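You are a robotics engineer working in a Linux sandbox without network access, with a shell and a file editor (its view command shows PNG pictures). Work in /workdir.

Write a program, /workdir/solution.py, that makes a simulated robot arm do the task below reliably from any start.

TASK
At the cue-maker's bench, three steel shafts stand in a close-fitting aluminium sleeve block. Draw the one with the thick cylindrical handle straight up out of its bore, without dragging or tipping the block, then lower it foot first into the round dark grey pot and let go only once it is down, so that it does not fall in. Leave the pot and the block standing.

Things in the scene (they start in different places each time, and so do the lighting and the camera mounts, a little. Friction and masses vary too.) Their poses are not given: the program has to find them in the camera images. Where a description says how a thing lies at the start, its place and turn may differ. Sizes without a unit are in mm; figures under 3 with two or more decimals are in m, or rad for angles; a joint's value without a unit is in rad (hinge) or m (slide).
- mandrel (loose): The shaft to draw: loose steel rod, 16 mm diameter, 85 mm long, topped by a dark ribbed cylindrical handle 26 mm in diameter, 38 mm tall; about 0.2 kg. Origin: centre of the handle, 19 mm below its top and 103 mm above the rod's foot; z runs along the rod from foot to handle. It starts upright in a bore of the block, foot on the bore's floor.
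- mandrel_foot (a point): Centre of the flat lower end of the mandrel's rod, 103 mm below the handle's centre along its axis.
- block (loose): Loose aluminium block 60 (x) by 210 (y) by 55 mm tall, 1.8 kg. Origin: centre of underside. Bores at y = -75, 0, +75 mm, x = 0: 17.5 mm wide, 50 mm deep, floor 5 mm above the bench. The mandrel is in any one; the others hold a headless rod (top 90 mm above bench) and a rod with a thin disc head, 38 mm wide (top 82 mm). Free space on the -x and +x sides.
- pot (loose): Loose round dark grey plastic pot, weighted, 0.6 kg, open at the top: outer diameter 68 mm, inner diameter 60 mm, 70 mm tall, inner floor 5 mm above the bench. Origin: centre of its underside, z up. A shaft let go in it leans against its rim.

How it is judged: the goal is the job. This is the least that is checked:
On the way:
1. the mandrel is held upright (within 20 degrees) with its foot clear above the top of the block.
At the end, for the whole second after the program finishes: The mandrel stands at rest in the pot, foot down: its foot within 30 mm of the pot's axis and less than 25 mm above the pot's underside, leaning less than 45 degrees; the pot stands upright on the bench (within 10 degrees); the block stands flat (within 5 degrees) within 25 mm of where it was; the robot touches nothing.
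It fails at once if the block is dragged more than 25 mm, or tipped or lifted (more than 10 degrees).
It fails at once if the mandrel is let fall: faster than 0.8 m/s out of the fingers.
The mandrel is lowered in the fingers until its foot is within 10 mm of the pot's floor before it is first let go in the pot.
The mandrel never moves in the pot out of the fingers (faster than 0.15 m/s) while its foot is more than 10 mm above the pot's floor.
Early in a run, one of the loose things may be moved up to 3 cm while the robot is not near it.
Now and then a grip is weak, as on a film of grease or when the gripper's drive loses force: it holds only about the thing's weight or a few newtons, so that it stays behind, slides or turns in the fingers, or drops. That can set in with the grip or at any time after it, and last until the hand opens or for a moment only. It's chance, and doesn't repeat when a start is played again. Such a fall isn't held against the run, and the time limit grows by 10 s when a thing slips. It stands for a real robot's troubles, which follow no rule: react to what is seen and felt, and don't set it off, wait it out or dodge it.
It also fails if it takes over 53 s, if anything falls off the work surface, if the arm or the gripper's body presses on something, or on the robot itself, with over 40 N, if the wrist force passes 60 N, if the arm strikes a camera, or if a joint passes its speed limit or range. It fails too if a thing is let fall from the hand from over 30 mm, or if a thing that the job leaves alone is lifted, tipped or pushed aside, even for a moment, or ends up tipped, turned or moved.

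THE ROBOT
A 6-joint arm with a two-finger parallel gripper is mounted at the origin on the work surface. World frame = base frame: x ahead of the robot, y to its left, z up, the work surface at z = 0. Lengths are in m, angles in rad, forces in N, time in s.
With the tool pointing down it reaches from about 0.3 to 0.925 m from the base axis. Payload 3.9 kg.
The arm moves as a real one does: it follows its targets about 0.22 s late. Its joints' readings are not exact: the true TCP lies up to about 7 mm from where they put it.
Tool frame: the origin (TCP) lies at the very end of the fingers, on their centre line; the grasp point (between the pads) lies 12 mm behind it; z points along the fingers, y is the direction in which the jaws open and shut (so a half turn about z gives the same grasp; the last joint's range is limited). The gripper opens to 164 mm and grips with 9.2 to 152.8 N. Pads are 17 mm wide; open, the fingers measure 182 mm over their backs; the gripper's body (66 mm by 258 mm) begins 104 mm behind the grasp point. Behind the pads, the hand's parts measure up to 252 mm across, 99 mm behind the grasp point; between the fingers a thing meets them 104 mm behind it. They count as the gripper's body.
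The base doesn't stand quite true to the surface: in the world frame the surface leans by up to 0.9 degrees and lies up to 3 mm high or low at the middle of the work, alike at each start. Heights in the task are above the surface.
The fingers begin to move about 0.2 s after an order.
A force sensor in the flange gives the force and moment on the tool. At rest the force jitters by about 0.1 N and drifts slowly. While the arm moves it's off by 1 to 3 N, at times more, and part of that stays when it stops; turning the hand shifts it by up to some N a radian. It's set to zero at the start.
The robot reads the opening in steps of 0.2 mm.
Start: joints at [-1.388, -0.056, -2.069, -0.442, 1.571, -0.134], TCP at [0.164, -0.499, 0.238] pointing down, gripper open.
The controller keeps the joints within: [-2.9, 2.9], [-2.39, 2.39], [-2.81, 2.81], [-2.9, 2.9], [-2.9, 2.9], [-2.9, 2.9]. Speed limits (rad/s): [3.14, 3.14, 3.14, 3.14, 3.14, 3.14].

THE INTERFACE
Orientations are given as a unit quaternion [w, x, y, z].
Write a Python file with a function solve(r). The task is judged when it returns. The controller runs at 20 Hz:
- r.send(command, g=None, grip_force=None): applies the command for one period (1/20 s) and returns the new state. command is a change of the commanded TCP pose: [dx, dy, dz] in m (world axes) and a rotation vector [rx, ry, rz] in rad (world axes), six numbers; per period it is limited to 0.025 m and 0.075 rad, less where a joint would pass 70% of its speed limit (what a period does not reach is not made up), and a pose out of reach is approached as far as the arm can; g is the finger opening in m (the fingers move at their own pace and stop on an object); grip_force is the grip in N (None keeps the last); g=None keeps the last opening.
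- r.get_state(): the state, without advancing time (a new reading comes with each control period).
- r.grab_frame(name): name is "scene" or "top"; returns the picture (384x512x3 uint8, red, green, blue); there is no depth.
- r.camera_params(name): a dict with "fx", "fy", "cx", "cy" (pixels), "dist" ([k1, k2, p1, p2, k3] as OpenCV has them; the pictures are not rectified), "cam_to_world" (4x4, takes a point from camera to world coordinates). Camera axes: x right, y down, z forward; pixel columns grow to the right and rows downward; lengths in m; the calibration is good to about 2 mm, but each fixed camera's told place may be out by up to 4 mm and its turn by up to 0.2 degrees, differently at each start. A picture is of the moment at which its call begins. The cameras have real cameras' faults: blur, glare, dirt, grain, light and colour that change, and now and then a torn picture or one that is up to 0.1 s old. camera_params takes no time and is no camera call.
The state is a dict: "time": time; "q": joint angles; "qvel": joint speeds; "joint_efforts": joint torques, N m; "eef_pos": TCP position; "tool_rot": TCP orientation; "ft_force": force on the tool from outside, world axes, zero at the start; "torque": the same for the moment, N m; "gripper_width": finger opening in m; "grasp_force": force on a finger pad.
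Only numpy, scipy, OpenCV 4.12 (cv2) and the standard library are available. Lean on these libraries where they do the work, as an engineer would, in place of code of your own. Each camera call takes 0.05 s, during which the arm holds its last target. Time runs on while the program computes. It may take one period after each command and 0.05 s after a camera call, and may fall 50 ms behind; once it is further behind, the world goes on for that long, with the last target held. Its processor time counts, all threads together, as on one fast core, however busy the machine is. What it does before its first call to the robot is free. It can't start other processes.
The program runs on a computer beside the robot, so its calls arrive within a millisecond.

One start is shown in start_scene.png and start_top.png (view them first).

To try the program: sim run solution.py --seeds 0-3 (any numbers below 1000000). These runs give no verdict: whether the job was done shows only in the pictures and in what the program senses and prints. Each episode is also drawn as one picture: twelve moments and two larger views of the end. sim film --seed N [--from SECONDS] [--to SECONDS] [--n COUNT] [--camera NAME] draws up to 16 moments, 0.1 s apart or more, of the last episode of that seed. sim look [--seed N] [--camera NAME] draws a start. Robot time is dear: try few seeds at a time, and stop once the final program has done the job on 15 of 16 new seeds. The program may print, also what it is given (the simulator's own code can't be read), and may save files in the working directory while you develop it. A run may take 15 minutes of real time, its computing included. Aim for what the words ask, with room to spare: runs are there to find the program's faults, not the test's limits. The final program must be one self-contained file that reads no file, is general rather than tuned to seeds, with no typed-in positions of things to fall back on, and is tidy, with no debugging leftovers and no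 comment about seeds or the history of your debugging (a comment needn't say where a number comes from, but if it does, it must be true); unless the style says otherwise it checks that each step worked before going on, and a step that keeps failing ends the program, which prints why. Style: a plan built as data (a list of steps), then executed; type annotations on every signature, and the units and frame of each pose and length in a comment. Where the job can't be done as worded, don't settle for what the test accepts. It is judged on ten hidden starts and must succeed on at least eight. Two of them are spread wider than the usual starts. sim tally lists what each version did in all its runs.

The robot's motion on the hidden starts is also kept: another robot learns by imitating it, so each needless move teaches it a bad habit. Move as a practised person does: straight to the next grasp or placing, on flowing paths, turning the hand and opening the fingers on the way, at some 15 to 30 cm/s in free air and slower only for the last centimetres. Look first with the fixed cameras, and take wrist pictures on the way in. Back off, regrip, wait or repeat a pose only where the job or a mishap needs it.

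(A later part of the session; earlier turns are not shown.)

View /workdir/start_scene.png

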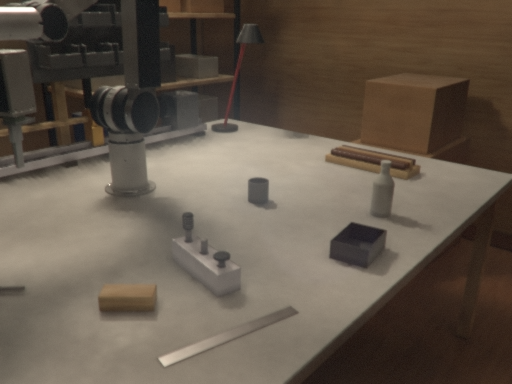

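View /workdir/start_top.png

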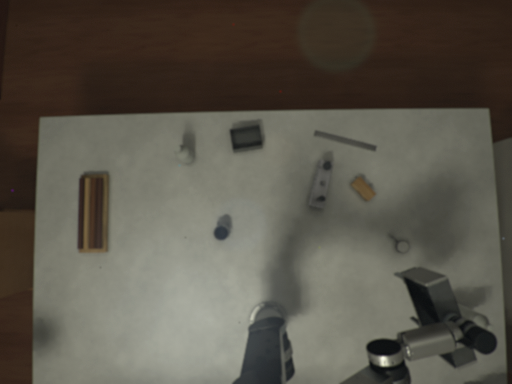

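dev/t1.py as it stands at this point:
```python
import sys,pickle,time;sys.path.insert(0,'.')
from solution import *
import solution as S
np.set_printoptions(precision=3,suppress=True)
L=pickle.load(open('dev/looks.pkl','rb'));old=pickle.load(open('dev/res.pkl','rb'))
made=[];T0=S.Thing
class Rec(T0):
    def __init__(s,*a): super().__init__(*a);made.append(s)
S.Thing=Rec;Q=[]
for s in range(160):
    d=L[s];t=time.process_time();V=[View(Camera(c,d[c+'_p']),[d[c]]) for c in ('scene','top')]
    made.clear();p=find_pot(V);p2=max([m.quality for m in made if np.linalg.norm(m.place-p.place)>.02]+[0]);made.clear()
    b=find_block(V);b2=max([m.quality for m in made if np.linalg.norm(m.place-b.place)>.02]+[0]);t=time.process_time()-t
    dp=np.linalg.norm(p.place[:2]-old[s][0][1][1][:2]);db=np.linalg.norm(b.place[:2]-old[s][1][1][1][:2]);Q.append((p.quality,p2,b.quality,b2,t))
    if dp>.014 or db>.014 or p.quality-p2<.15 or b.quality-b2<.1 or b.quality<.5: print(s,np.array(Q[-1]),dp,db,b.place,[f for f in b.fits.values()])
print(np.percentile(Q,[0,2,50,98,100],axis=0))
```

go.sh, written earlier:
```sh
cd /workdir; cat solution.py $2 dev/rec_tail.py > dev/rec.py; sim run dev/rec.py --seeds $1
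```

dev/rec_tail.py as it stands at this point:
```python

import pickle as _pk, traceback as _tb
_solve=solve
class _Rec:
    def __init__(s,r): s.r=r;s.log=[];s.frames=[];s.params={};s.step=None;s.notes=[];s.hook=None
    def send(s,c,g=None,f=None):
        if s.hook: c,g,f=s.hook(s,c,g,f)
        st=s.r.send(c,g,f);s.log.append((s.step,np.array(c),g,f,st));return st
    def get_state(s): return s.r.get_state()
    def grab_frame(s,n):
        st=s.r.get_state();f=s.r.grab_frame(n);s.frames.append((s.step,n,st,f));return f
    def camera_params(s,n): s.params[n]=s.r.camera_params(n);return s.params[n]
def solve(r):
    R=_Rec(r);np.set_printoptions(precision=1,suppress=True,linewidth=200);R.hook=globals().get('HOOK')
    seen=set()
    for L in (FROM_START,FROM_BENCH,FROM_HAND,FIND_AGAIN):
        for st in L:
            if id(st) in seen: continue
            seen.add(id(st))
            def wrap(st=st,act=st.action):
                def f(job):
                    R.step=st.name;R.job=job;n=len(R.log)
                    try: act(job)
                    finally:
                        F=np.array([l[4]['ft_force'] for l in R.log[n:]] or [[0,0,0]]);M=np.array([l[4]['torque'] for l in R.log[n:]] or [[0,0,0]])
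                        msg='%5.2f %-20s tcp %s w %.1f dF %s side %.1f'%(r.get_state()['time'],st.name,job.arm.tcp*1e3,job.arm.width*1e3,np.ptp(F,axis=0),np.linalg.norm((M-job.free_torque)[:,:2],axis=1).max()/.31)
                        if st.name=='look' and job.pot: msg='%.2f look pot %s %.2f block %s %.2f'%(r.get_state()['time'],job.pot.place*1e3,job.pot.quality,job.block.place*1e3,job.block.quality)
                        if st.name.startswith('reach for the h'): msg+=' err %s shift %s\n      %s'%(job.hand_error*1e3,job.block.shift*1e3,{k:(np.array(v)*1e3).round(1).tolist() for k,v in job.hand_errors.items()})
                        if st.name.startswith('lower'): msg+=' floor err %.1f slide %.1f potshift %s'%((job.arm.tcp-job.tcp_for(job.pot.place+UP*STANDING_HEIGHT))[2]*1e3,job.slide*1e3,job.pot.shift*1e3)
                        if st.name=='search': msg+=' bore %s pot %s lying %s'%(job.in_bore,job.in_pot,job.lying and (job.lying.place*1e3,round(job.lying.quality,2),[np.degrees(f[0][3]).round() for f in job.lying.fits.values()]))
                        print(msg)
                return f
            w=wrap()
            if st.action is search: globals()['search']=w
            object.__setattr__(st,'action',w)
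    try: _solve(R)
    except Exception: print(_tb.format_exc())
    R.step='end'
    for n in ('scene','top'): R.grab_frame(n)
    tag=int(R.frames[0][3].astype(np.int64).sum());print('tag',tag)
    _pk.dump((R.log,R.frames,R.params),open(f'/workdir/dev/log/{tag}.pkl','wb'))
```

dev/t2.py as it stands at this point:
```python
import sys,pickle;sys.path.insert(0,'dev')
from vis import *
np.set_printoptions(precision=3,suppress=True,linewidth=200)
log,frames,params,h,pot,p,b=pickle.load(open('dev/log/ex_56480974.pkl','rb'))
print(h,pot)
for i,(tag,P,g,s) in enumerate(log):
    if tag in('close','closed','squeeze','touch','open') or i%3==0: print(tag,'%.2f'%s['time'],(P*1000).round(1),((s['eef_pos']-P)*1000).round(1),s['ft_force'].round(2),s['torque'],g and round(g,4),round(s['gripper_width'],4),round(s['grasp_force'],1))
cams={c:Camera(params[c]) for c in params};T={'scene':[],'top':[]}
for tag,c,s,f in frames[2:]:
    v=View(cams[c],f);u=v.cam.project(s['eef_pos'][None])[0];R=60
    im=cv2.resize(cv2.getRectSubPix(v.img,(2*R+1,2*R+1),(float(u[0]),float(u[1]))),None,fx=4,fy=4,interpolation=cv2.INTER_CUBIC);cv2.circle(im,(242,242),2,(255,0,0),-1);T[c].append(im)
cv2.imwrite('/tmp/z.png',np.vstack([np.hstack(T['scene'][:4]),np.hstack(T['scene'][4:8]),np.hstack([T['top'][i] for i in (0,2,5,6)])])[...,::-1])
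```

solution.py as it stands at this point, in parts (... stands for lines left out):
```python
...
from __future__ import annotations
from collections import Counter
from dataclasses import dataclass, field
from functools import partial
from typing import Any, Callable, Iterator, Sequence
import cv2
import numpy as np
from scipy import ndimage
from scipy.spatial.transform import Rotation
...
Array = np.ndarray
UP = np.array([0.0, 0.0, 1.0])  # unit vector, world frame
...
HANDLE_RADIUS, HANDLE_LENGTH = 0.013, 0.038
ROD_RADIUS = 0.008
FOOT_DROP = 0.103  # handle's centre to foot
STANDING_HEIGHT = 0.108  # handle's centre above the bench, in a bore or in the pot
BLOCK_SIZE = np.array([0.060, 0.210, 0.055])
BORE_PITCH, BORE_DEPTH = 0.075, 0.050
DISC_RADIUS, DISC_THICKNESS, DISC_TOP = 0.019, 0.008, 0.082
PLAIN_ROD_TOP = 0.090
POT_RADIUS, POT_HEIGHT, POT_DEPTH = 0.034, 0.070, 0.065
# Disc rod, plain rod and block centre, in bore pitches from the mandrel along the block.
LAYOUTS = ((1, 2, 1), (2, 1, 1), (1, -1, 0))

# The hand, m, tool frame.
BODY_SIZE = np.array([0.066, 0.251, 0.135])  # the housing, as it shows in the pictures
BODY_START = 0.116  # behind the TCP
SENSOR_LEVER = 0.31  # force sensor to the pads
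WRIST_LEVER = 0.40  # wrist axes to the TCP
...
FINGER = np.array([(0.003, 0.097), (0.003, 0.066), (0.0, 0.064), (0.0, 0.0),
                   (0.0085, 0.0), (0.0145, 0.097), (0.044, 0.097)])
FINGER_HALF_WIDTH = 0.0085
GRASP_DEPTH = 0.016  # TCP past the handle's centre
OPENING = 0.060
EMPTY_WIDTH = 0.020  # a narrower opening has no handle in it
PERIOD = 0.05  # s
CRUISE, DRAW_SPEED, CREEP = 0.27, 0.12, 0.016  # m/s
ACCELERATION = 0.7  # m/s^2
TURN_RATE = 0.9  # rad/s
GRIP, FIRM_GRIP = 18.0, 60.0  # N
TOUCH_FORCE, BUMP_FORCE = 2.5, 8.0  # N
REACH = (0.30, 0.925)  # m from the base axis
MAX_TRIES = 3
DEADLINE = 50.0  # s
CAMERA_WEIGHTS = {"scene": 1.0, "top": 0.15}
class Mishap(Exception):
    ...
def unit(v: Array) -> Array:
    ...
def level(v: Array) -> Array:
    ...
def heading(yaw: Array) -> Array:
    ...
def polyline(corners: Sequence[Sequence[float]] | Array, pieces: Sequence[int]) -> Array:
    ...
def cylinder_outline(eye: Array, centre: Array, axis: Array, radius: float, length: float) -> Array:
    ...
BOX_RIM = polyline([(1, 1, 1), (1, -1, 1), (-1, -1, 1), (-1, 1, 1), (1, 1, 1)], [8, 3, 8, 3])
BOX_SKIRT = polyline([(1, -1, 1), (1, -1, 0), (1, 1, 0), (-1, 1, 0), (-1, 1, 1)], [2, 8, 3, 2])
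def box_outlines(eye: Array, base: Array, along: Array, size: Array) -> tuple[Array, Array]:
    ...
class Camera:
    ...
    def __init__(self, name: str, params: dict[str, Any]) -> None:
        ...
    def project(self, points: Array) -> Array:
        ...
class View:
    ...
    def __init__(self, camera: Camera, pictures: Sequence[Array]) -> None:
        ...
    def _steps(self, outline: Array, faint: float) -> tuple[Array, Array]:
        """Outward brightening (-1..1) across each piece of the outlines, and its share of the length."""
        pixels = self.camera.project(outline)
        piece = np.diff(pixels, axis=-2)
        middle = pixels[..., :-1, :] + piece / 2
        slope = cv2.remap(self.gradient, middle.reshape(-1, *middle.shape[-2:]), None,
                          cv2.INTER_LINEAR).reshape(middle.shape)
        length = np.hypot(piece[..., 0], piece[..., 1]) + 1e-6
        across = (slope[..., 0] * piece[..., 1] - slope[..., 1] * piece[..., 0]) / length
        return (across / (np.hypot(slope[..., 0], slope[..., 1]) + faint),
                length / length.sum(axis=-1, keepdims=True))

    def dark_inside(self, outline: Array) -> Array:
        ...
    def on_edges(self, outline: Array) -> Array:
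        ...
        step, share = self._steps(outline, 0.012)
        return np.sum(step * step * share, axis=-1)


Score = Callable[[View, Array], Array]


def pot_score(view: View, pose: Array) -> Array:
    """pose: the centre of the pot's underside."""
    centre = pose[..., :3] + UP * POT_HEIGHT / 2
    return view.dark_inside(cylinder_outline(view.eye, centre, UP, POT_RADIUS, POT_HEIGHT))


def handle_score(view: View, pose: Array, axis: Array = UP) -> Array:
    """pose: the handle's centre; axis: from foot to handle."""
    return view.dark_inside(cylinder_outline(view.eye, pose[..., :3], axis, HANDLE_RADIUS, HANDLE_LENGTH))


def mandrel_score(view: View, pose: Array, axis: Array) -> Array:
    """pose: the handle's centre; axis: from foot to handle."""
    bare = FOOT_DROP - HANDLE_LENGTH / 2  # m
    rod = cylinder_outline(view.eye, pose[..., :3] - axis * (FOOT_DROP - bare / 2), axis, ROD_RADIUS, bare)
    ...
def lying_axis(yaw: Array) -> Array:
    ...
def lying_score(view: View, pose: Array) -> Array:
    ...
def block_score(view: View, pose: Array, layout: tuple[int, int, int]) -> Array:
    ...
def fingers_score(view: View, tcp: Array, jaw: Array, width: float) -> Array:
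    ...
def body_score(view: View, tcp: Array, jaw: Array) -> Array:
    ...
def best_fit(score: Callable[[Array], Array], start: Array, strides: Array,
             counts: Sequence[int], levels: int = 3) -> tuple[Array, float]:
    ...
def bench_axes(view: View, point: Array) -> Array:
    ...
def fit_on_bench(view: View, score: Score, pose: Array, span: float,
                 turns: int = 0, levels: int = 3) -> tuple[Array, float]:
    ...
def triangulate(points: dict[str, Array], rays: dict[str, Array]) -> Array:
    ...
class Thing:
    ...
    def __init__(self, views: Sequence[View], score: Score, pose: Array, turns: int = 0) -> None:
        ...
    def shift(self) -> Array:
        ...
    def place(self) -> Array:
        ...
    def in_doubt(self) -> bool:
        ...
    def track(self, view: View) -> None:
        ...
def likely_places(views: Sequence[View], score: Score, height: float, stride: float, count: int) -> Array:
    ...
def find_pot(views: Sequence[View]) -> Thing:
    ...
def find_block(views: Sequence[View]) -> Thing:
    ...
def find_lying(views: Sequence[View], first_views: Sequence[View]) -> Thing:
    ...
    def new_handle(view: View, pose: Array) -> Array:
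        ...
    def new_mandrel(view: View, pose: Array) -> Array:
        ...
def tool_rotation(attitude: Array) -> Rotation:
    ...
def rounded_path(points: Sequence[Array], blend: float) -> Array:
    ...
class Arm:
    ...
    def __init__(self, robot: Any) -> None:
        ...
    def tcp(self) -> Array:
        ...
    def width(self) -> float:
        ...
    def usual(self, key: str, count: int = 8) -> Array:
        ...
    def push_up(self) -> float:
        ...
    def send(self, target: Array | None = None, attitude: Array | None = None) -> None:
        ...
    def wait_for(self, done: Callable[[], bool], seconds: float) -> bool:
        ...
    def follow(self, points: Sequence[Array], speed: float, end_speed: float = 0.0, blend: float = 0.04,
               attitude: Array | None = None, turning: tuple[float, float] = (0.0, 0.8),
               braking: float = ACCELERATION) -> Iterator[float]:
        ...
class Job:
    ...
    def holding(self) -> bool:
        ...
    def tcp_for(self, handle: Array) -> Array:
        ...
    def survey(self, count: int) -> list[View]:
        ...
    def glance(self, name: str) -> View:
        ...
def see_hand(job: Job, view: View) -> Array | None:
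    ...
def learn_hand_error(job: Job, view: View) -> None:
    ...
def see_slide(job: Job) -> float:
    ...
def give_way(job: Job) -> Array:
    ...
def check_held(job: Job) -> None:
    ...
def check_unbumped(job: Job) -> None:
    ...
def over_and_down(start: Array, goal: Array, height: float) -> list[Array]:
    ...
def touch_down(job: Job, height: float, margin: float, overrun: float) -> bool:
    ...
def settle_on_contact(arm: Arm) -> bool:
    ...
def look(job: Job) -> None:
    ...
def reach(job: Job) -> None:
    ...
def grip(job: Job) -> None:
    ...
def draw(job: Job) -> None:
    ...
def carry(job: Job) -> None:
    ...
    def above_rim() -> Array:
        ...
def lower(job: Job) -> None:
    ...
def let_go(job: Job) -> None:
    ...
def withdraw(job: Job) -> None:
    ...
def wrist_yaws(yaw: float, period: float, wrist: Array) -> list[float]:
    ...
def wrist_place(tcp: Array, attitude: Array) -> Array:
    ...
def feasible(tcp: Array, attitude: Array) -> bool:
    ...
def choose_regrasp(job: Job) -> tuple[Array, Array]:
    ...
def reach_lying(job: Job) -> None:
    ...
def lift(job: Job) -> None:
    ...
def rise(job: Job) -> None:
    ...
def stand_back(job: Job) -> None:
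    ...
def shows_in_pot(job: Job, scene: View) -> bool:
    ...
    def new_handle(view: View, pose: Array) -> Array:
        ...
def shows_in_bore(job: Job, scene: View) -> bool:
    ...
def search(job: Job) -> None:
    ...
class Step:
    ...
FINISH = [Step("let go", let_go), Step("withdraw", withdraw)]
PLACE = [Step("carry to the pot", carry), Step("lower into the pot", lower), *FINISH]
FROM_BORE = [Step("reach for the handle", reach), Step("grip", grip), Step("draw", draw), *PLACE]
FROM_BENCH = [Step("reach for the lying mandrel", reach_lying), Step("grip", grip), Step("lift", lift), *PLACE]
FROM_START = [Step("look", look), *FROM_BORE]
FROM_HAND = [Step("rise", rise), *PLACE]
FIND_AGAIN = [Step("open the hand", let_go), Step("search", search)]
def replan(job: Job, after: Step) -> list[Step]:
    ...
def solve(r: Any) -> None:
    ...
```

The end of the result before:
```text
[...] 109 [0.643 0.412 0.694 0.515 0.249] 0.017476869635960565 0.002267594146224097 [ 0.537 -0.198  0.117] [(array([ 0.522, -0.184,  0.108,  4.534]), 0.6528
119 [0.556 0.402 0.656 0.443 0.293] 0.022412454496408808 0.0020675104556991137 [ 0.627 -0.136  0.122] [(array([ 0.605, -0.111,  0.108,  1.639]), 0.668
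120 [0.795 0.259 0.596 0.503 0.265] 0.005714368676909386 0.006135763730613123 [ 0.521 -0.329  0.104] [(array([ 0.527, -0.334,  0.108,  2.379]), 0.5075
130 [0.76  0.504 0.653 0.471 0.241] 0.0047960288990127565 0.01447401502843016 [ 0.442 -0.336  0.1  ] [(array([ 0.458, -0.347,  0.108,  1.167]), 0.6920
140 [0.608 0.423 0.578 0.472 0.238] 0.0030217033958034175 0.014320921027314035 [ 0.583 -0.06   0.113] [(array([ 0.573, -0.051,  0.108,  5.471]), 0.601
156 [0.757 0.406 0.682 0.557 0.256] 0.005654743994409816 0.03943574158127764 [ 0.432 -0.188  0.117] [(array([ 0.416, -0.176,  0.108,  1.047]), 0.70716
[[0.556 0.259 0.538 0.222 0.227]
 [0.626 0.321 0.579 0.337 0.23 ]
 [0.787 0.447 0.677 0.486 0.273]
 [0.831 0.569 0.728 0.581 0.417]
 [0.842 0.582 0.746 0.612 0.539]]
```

```bash
cd /workdir; bash dev/go.sh 0-2
```

```text
seed 0: ran (12.74 s, 0.29 s of it while the program computed)
  peaks (forces smoothed over 0.04 s; joint_speed as a share of its limit): {'wrist_N': 11.51, 'joint_speed': 0.17}
  printed:
    0.59 look pot [584.  342.3  17.1] 0.71 block [ 554.7 -234.2  109.6] 0.68
     3.74 reach for the handle tcp [ 552.3 -238.8   93.7] w 60.0 dF [4.1 2.9 2.7] side 0.8 err [2.8 4.6 8. ] shift [0. 0. 0. 0.]
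          {'scene': [[0.5, 5.4, 7.8], [0.8, 5.4, 6.9], [0.4, 5.4, 7.0]], 'top': [[9.2, 7.5, -0.9], [7.7, 7.9, -1.0]]}
     4.29 grip                 tcp [ 552.1 -239.3   86.3] w 25.5 dF [0.5 0.8 1.5] side 0.2
     5.09 draw                 tcp [ 552.  -239.3  147.6] w 25.5 dF [1.8 1.2 5.7] side 2.2
     7.79 carry to the pot     tcp [583.5 313.2 193.3] w 25.5 dF [2.7 4.5 2.4] side 0.9
    10.19 lower into the pot   tcp [584.6 321.2  91.5] w 25.5 dF [ 3.9  3.  14.9] side 3.9 floor err -9.7 slide 0.0 potshift [  2.1 -16.5   0.    0. ]
    10.49 let go               tcp [583.1 320.6  91. ] w 34.9 dF [1.9 1.4 8. ] side 1.6
    11.34 withdraw             tcp [583.5 320.8 159. ] w 60.0 dF [1.1 1.  2.9] side 0.1
    Done: the mandrel is in the pot.
    tag 56480974
seed 1: ran (11.89 s, 0.24 s of it while the program computed)
  peaks (forces smoothed over 0.04 s; joint_speed as a share of its limit): {'wrist_N': 18.56, 'joint_speed': 0.22}
  printed:
    0.54 look pot [379.1 216.4  -6.7] 0.78 block [609.3  -7.1 101.6] 0.68
     4.49 reach for the handle tcp [610.7 -13.7  89.3] w 60.0 dF [3.9 3.5 3.2] side 0.6 err [1.5 7.4 2. ] shift [0. 0. 0. 0.]
          {'scene': [[-0.9, 1.7, 5.5], [3.7, 4.4, 3.5], [4.7, 4.8, 2.7]], 'top': [[1.0, 8.8, -0.0], [2.7, 7.6, 0.3], [2.1, 7.6, 0.1]]}
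     5.04 grip                 tcp [608.7 -15.2  84.2] w 25.5 dF [0.5 0.5 1.3] side 0.2
     5.84 draw                 tcp [608.8 -15.2 145.7] w 25.5 dF [3.1 1.6 5.2] side 3.2
     7.59 carry to the pot     tcp [405.6 194.5 172.2] w 25.5 dF [3.8 3.8 2.8] side 1.0
     9.34 lower into the pot   tcp [402.3 198.4  84. ] w 25.5 dF [ 5.3  3.2 20.8] side 6.1 floor err 0.7 slide 0.0 potshift [ 23.3 -10.3   0.    0. ]
     9.64 let go               tcp [400.3 197.9  83.6] w 34.7 dF [2.4 1.4 9.1] side 1.5
    10.49 withdraw             tcp [401.2 198.2 151.5] w 60.0 dF [1.2 1.2 3. ] side 0.1
    Done: the mandrel is in the pot.
    tag 50321433
seed 2: ran (11.77 s, 0.17 s of it while the program computed)
  peaks (forces smoothed over 0.04 s; joint_speed as a share of its limit): {'wrist_N': 11.67, 'joint_speed': 0.17}
  printed:
    0.47 look pot [518.9 247.1   3.7] 0.80 block [ 549.9 -203.7  106.2] 0.71
     3.67 reach for the handle tcp [ 544.5 -206.7   95. ] w 60.0 dF [2.9 3.2 2.6] side 0.6 err [6.  3.  3.7] shift [0. 0. 0. 0.]
          {'scene': [[3.1, 4.7, 2.3], [3.1, 5.0, 2.6], [3.1, 4.7, 2.2]], 'top': [[9.7, 4.9, -0.2], [9.6, 6.4, -0.5]]}
     4.22 grip                 tcp [ 544.1 -207.2   87.2] w 25.5 dF [0.6 0.5 1.2] side 0.1
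     5.03 draw                 tcp [ 543.9 -207.1  148.4] w 25.5 dF [2.  0.9 4.7] side 1.9
     7.38 carry to the pot     tcp [528.8 248.6 181.1] w 25.5 dF [2.1 4.8 3. ] side 0.8
     9.22 lower into the pot   tcp [528.9 254.5  91.1] w 25.5 dF [ 3.1  2.1 15. ] side 2.9 floor err -0.9 slide 0.0 potshift [14.6 10.4  0.   0. ]
     9.53 let go               tcp [527.2 253.9  90.6] w 34.9 dF [1.1 1.1 6.6] side 1.3
    10.38 withdraw             tcp [527.7 254.  158.5] w 60.0 dF [0.9 1.6 2.9] side 0.1
    Done: the mandrel is in the pot.
    tag 54029293
seed 0 drawn, picture: /workdir/pics/film_8_0.png
seed 1 drawn, picture: /workdir/pics/film_8_1.png
seed 2 drawn, picture: /workdir/pics/film_8_2.png
3 run
```

```bash
cd /workdir; cat > dev/t6.py <<'E'
import sys,pickle;sys.path.insert(0,'.')
from solution import *
np.set_printoptions(precision=1,suppress=True,linewidth=200)
rows=[]
for tag in sys.argv[1:]:
    log,frames,params=pickle.load(open(f'dev/log/{tag}.pkl','rb'))
    cams={c:Camera(c,params[c]) for c in params}
    V=[View(cams[c],[f[3] for f in frames[:6] if f[1]==c]) for c in cams];pot=find_pot(V);print(pot.place*1e3,pot.fits)
    T=[]
    for st,c,s,f in frames[:2]+frames[6:]:
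        v=View(cams[c],[f]);p0=pot.fits[c][0];un=pot_score(v,p0);q,sc=fit_on_bench(v,pot_score,p0,.035);pot.track(v)
        print(st,c,'%.2f'%s['time'],'%.2f %.2f'%(un,sc),(q-p0)*1e3,pot.shift*1e3)
        img=cv2.remap(f,*cams[c].maps,cv2.INTER_LINEAR);u=np.round(cams[c].project(p0[:3]+UP*.035));R=28 if c=='scene' else 18;Z=230/(2*R+1)
        im=cv2.resize(cv2.getRectSubPix(img,(2*R+1,2*R+1),tuple(map(float,u))),(230,230),interpolation=cv2.INTER_CUBIC)
        for pp,col in((p0,(255,0,0)),(q,(0,255,0))):
            for w in cams[c].project(cylinder_outline(v.eye,pp[:3]+UP*.035,UP,POT_RADIUS,POT_HEIGHT)): cv2.circle(im,tuple(np.round((w-u+R+.5)*Z).astype(int)),1,col,-1)
        cv2.putText(im,'%.1f'%s['time'],(3,15),0,.5,(0,0,255),2);T.append(im)
    T=(T+[T[0]*0]*16)[:16];rows+=[np.hstack(T[:8]),np.hstack(T[8:])]
cv2.imwrite('/tmp/z.png',np.vstack(rows)[...,::-1])
E
python3 dev/t6.py 56480974 50321433 54029293
```

View /tmp/z.png

```text
[584.  342.3  17.1] {'scene': (array([0.6, 0.4, 0. , 0. ]), 0.8536714315414429), 'top': (array([0.6, 0.3, 0. , 0. ]), 0.5576935410499573)}
look scene 0.00 0.85 0.85 [0. 0. 0. 0.] [0. 0. 0. 0.]
look top 0.05 0.56 0.56 [0. 0. 0. 0.] [0. 0. 0. 0.]
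reach for the handle scene 1.89 0.85 0.85 [-0.3 -0.2  0.   0. ] [0. 0. 0. 0.]
reach for the handle scene 3.04 0.85 0.85 [-0.3 -0.2  0.   0. ] [0. 0. 0. 0.]
reach for the handle top 3.19 0.55 0.56 [ 13.  -28.2   0.    0. ] [0. 0. 0. 0.]
reach for the handle scene 3.34 0.85 0.85 [0. 0. 0. 0.] [0. 0. 0. 0.]
reach for the handle top 3.49 0.51 0.63 [  1.2 -14.9   0.    0. ] [0. 0. 0. 0.]
reach for the handle scene 3.64 0.64 0.86 [  2.6 -17.3   0.    0. ] [0. 0. 0. 0.]
draw scene 4.74 0.63 0.85 [  2.1 -16.5   0.    0. ] [  2.1 -16.5   0.    0. ]
carry to the pot top 6.44 0.47 0.62 [  1.6 -17.7   0.    0. ] [  2.1 -16.5   0.    0. ]
carry to the pot scene 7.04 0.53 0.81 [  2.8 -17.1   0.    0. ] [  2.1 -16.5   0.    0. ]
end scene 11.34 0.56 0.80 [  6.7 -19.1   0.    0. ] [  2.1 -16.5   0.    0. ]
end top 11.39 0.10 0.43 [  7.  -34.1   0.    0. ] [  2.1 -16.5   0.    0. ]
[379.1 216.4  -6.7] {'scene': (array([0.4, 0.2, 0. , 0. ]), 0.8080729246139526), 'top': (array([0.4, 0.2, 0. , 0. ]), 0.7420997023582458)}
look scene 0.00 0.81 0.81 [0. 0. 0. 0.] [0. 0. 0. 0.]
look top 0.05 0.74 0.74 [0.1 0.7 0.  0. ] [0. 0. 0. 0.]
reach for the handle scene 2.54 0.81 0.81 [0. 0. 0. 0.] [0. 0. 0. 0.]
reach for the handle scene 3.69 0.22 0.69 [ 24.5 -11.6   0.    0. ] [0. 0. 0. 0.]
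reach for the handle top 3.84 0.18 0.74 [ 23.3 -10.3   0.    0. ] [ 23.3 -10.3   0.    0. ]
reach for the handle scene 3.99 0.23 0.68 [ 25.9 -11.7   0.    0. ] [ 23.3 -10.3   0.    0. ]
reach for the handle top 4.14 0.18 0.74 [ 23.3 -10.3   0.    0. ] [ 23.3 -10.3   0.    0. ]
reach for the handle scene 4.29 0.22 0.71 [ 26.5 -12.5   0.    0. ] [ 23.3 -10.3   0.    0. ]
reach for the handle top 4.44 0.18 0.74 [ 23.3 -10.3   0.    0. ] [ 23.3 -10.3   0.    0. ]
draw scene 5.49 0.15 0.60 [ 24.8 -11.4   0.    0. ] [ 23.3 -10.3   0.    0. ]
carry to the pot top 6.14 0.17 0.74 [ 23.3 -10.3   0.    0. ] [ 23.3 -10.3   0.    0. ]
carry to the pot scene 6.84 0.18 0.81 [ 24.8 -11.4   0.    0. ] [ 23.3 -10.3   0.    0. ]
end scene 10.49 0.13 0.81 [ 27.1 -13.2   0.    0. ] [ 23.3 -10.3   0.    0. ]
end top 10.54 0.19 0.65 [21.  -7.5  0.   0. ] [ 23.3 -10.3   0.    0. ]
[518.9 247.1   3.7] {'scene': (array([0.5, 0.3, 0. , 0. ]), 0.7991041541099548), 'top': (array([0.5, 0.3, 0. , 0. ]), 0.7927330136299133)}
look scene 0.00 0.80 0.80 [0. 0. 0. 0.] [0. 0. 0. 0.]
look top 0.05 0.79 0.79 [0. 0. 0. 0.] [0. 0. 0. 0.]
reach for the handle scene 1.82 0.32 0.81 [15.1 10.4  0.   0. ] [0. 0. 0. 0.]
reach for the handle scene 2.98 0.33 0.81 [14.6 11.1  0.   0. ] [14.6 10.4  0.   0. ]
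reach for the handle top 3.12 0.55 0.77 [15.4 10.7  0.   0. ] [14.6 10.4  0.   0. ]
reach for the handle scene 3.27 0.32 0.81 [15.1 10.4  0.   0. ] [14.6 10.4  0.   0. ]
reach for the handle top 3.42 0.56 0.77 [16.3 10.4  0.   0. ] [14.6 10.4  0.   0. ]
reach for the handle scene 3.58 0.32 0.81 [15.1 10.4  0.   0. ] [14.6 10.4  0.   0. ]
draw scene 4.67 0.32 0.81 [15.1 10.4  0.   0. ] [14.6 10.4  0.   0. ]
carry to the pot top 5.97 0.48 0.77 [16.3 11.5  0.   0. ] [14.6 10.4  0.   0. ]
carry to the pot scene 6.62 0.34 0.80 [16.1  9.   0.   0. ] [14.6 10.4  0.   0. ]
end scene 10.38 0.32 0.79 [17.6  7.9  0.   0. ] [14.6 10.4  0.   0. ]
end top 10.43 0.05 0.50 [ -2.6 -38.7   0.    0. ] [14.6 10.4  0.   0. ]
```

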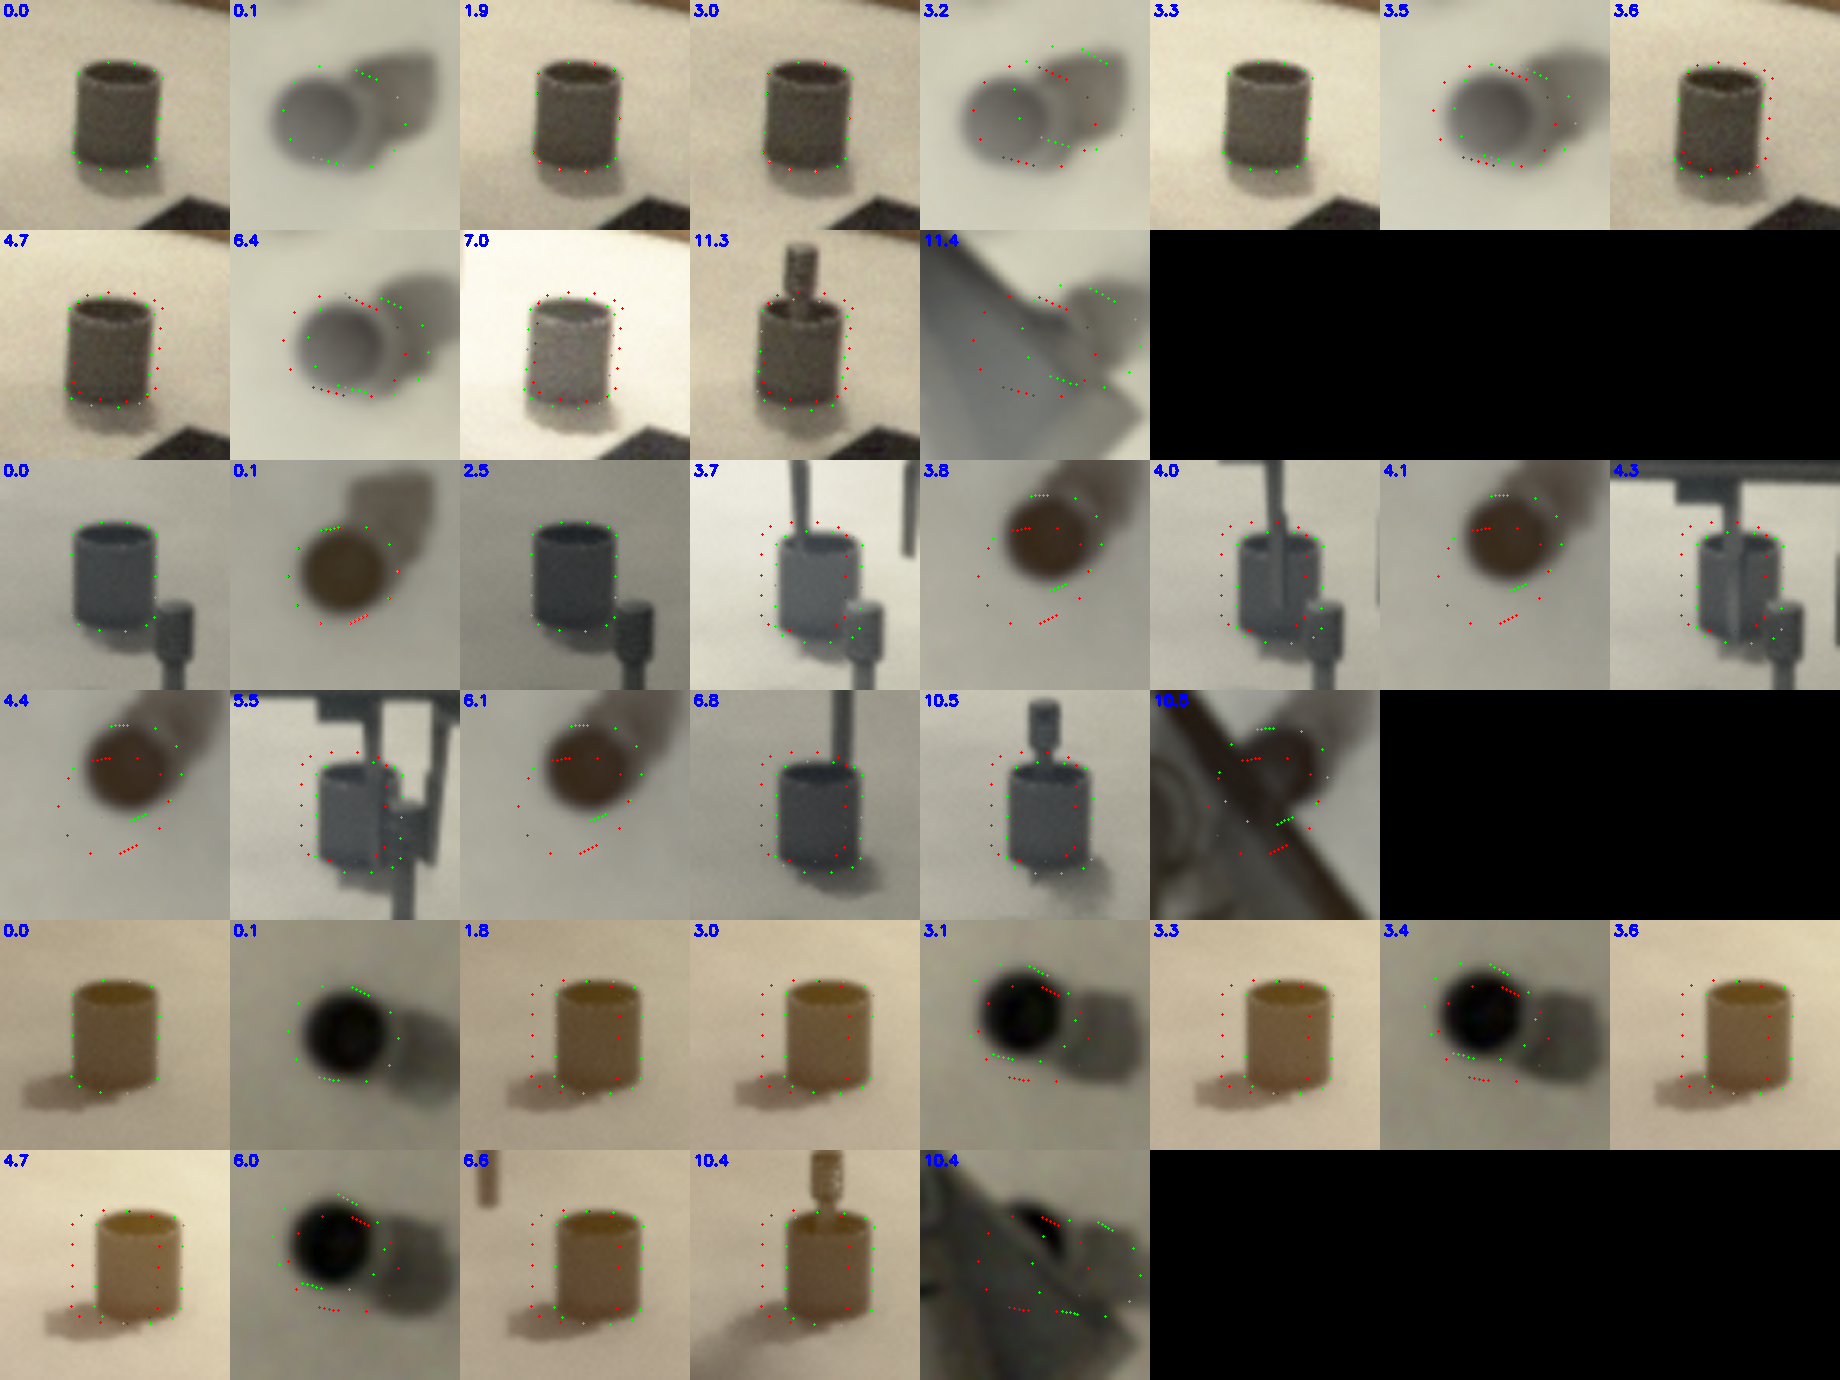

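```bash
cd /workdir; python3 - <<'E'
s=open('solution.py').read()
a=s.index("def pot_score");b=s.index("def handle_score")
s=s[:a]+'''def pot_score(view: View, pose: Array) -> Array:
    """pose: the centre of the pot's underside. From above, its dark mouth shows better than its wall."""
    base = pose[..., :3]
    wall = cylinder_outline(view.eye, base + UP * POT_HEIGHT / 2, UP, POT_RADIUS, POT_HEIGHT)
    mouth = base[..., None, :] + UP * POT_HEIGHT + POT_MOUTH * heading(np.linspace(2 * np.pi, 0, 17))
    steepness = 0.8 * unit(base - view.eye)[..., 2] ** 2
    return (1 - steepness) * view.dark_inside(wall) + steepness * view.dark_inside(mouth)


'''+s[b:]
s=s.replace("POT_RADIUS, POT_HEIGHT, POT_DEPTH = 0.034, 0.070, 0.065","POT_RADIUS, POT_MOUTH, POT_HEIGHT, POT_DEPTH = 0.034, 0.031, 0.070, 0.065")
s=s.replace("""        return (across / (np.hypot(slope[..., 0], slope[..., 1]) + faint),
                length / length.sum(axis=-1, keepdims=True))""","""        strength = np.hypot(slope[..., 0], slope[..., 1])
        step = 0.85 * across / (strength + faint) + 0.15 * across / (strength + 0.15) * 1.5
        return step, length / length.sum(axis=-1, keepdims=True)""")
open('solution.py','w').write(s)
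E
python3 dev/t6.py 56480974 50321433 54029293 | grep -v reach;  python3 dev/t1.py | cut -c1-110
cat > dev/plot.py <<'E'
import sys,pickle,numpy as np,cv2
rows=[]
for tag in sys.argv[1:]:
    log,frames,params=pickle.load(open(f'dev/log/{tag}.pkl','rb'))
    t=np.array([l[4]['time'] for l in log]);P=np.array([l[4]['eef_pos'] for l in log]);v=np.linalg.norm(np.gradient(P,t,axis=0),axis=1)
    F=np.array([l[4]['ft_force'] for l in log]);w=np.array([l[4]['gripper_width'] for l in log]);g=np.array([l[4]['grasp_force'] for l in log])
    im=np.full((400,1900,3),255,np.uint8);k=1480/t[-1]
    def pl(y,c): cv2.polylines(im,[np.c_[t*k,390-y].astype(np.int32)],False,c,1,cv2.LINE_AA)
    for s in range(int(t[-1])+1): cv2.line(im,(int(s*k),0),(int(s*k),400),(225,225,225))
    for s in range(4): cv2.line(im,(0,390-s*100),(1480,390-s*100),(225,225,225))
    pl(v*1000,(255,0,0));pl(P[:,2]*1000,(0,150,0));pl(F[:,2]*10+300,(0,0,255));pl(w*1000,(0,0,0));pl(g*2,(200,0,200))
    for f in frames: cv2.circle(im,(int(f[2]['time']*k),395),3,(0,0,0),-1)
    last=None
    for l in log:
        if l[0]!=last: last=l[0];cv2.putText(im,last[:7],(int(l[4]['time']*k),12),0,.45,(0,0,0))
    r=np.r_[0,np.cumsum(np.linalg.norm(np.diff(P[:,:2],axis=0),axis=1))]
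    cv2.polylines(im,[np.c_[1490+r*400/r[-1],390-P[:,2]*1000].astype(np.int32)],False,(0,0,0),1,cv2.LINE_AA)
    rows.append(im)
cv2.imwrite('/tmp/p.png',np.vstack(rows))
E
python3 dev/plot.py 56480974 50321433 54029293
```

View /tmp/p.png

```text
[577.3 354.2  12.7] {'scene': (array([0.6, 0.4, 0. , 0. ]), 0.8554579548557666), 'top': (array([0.6, 0.4, 0. , 0. ]), 0.6516199597250334)}
look scene 0.00 0.86 0.86 [0. 0. 0. 0.] [0. 0. 0. 0.]
look top 0.05 0.65 0.65 [0. 0. 0. 0.] [0. 0. 0. 0.]
draw scene 4.74 0.57 0.85 [  3.  -18.1   0.    0. ] [  2.9 -17.5   0.    0. ]
carry to the pot top 6.44 0.30 0.69 [  2.9 -17.5   0.    0. ] [  2.9 -17.5   0.    0. ]
carry to the pot scene 7.04 0.46 0.80 [  3.7 -18.7   0.    0. ] [  2.9 -17.5   0.    0. ]
end scene 11.34 0.47 0.79 [  2.7 -16.2   0.    0. ] [  2.9 -17.5   0.    0. ]
end top 11.39 0.00 0.43 [ 13.2 -47.2   0.    0. ] [  2.9 -17.5   0.    0. ]
[381.9 212.5  -4.6] {'scene': (array([0.4, 0.2, 0. , 0. ]), 0.8085973133084845), 'top': (array([0.4, 0.2, 0. , 0. ]), 0.8083633862652972)}
look scene 0.00 0.81 0.81 [0. 0. 0. 0.] [0. 0. 0. 0.]
look top 0.05 0.81 0.81 [0. 0. 0. 0.] [0. 0. 0. 0.]
draw scene 5.49 0.14 0.61 [ 25.6 -12.    0.    0. ] [22.7 -9.4  0.   0. ]
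carry to the pot top 6.14 0.20 0.81 [ 23.9 -11.2   0.    0. ] [22.7 -9.4  0.   0. ]
carry to the pot scene 6.84 0.16 0.81 [ 25.6 -12.    0.    0. ] [22.7 -9.4  0.   0. ]
end scene 10.49 0.11 0.80 [ 26.5 -12.5   0.    0. ] [22.7 -9.4  0.   0. ]
end top 10.54 0.20 0.62 [21.2 -6.7  0.   0. ] [22.7 -9.4  0.   0. ]
[519.8 244.7   4.8] {'scene': (array([0.5, 0.3, 0. , 0. ]), 0.7902352580598454), 'top': (array([0.5, 0.2, 0. , 0. ]), 0.8724109442350925)}
look scene 0.00 0.79 0.79 [0. 0. 0. 0.] [0. 0. 0. 0.]
look top 0.05 0.87 0.87 [0.8 0.4 0.  0. ] [0. 0. 0. 0.]
draw scene 4.67 0.32 0.80 [14.6 11.1  0.   0. ] [14.6 11.1  0.   0. ]
carry to the pot top 5.97 0.55 0.85 [14.  10.8  0.   0. ] [14.6 11.1  0.   0. ]
carry to the pot scene 6.62 0.34 0.79 [15.4 10.6  0.   0. ] [14.6 11.1  0.   0. ]
end scene 10.38 0.31 0.77 [17.1  8.6  0.   0. ] [14.6 11.1  0.   0. ]
end top 10.43 0.10 0.41 [ -4.3 -38.5   0.    0. ] [14.6 11.1  0.   0. ]
8 [0.821 0.484 0.647 0.505 0.946] 0.017652882902189877 0.009482639459609504 [ 0.435 -0.158  0.109] [(array([ 0
21 [0.811 0.525 0.544 0.456 0.834] 0.0034105205200587805 0.003893731913137115 [ 0.573 -0.18   0.112] [(array([
22 [0.528 0.442 0.656 0.45  0.892] 0.030294787464253004 0.005227302295079917 [ 0.518 -0.124  0.126] [(array([ 
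42 [0.737 0.495 0.644 0.408 0.995] 0.01701192263662721 0.004775032455905981 [ 0.538 -0.19   0.112] [(array([ 0
44 [0.748 0.423 0.603 0.432 0.889] 0.01444309015362519 0.0032431759057612508 [ 0.637 -0.162  0.107] [(array([ 
53 [0.706 0.479 0.68  0.552 0.868] 0.021789021965699318 0.0029405270051177015 [ 0.636 -0.108  0.122] [(array([
54 [0.843 0.449 0.591 0.398 0.902] 0.015512331464636457 0.014201346860515461 [ 0.429 -0.347  0.107] [(array([ 
73 [0.8   0.445 0.501 0.407 0.922] 0.010686957177688914 0.0018230720576711938 [ 0.641 -0.108  0.108] [(array([
76 [0.688 0.378 0.619 0.46  0.887] 0.02220227491015377 0.011806391545220325 [0.599 0.051 0.123] [(array([0.576
79 [0.701 0.384 0.616 0.491 0.916] 0.01820087880875438 0.06462466516858327 [ 0.644 -0.13   0.121] [(array([ 0.
81 [0.801 0.377 0.621 0.44  1.302] 0.02055668829251295 0.002512163129830339 [ 0.565 -0.263  0.107] [(array([ 0
82 [0.674 0.438 0.648 0.578 1.161] 0.018500216397857802 0.004521575895465192 [ 0.606 -0.148  0.122] [(array([ 
84 [0.771 0.396 0.724 0.516 0.941] 0.014934218150228166 0.004805081711435235 [ 0.484 -0.081  0.117] [(array([ 
89 [0.717 0.454 0.621 0.523 0.937] 0.008423115448860497 0.005719248118637501 [ 0.424 -0.128  0.104] [(array([ 
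95 [0.781 0.461 0.582 0.43  1.125] 0.014432412293898238 0.0038099076631900658 [ 0.629 -0.084  0.109] [(array([
107 [0.853 0.39  0.583 0.499 0.972] 0.0038580451381558687 0.006583533987492924 [ 0.441 -0.211  0.105] [(array(
109 [0.678 0.429 0.662 0.481 0.929] 0.01766656768135579 0.0025421254181118356 [ 0.538 -0.198  0.117] [(array([
119 [0.568 0.415 0.621 0.411 0.896] 0.021958059088726018 0.0020675104556990877 [ 0.627 -0.136  0.122] [(array(
120 [0.817 0.385 0.555 0.462 0.899] 0.006009532318733401 0.0058829253024173245 [ 0.521 -0.329  0.104] [(array(
130 [0.804 0.487 0.611 0.436 0.953] 0.006583127420033801 0.014474015028430046 [ 0.442 -0.336  0.1  ] [(array([
135 [0.863 0.479 0.621 0.525 0.977] 0.0025247447700019725 0.0005805672046523701 [ 0.623 -0.235  0.103] [(array
140 [0.636 0.424 0.548 0.396 1.154] 0.0036545578652200784 0.014026185909496891 [ 0.583 -0.059  0.113] [(array(
156 [0.771 0.402 0.657 0.529 0.954] 0.006930932047515844 0.03982189278278009 [ 0.433 -0.189  0.117] [(array([ 
[[0.528 0.294 0.501 0.187 0.834]
 [0.675 0.351 0.544 0.316 0.86 ]
 [0.821 0.441 0.643 0.448 0.936]
 [0.863 0.524 0.7   0.551 1.189]
 [0.873 0.556 0.724 0.578 1.302]]
```

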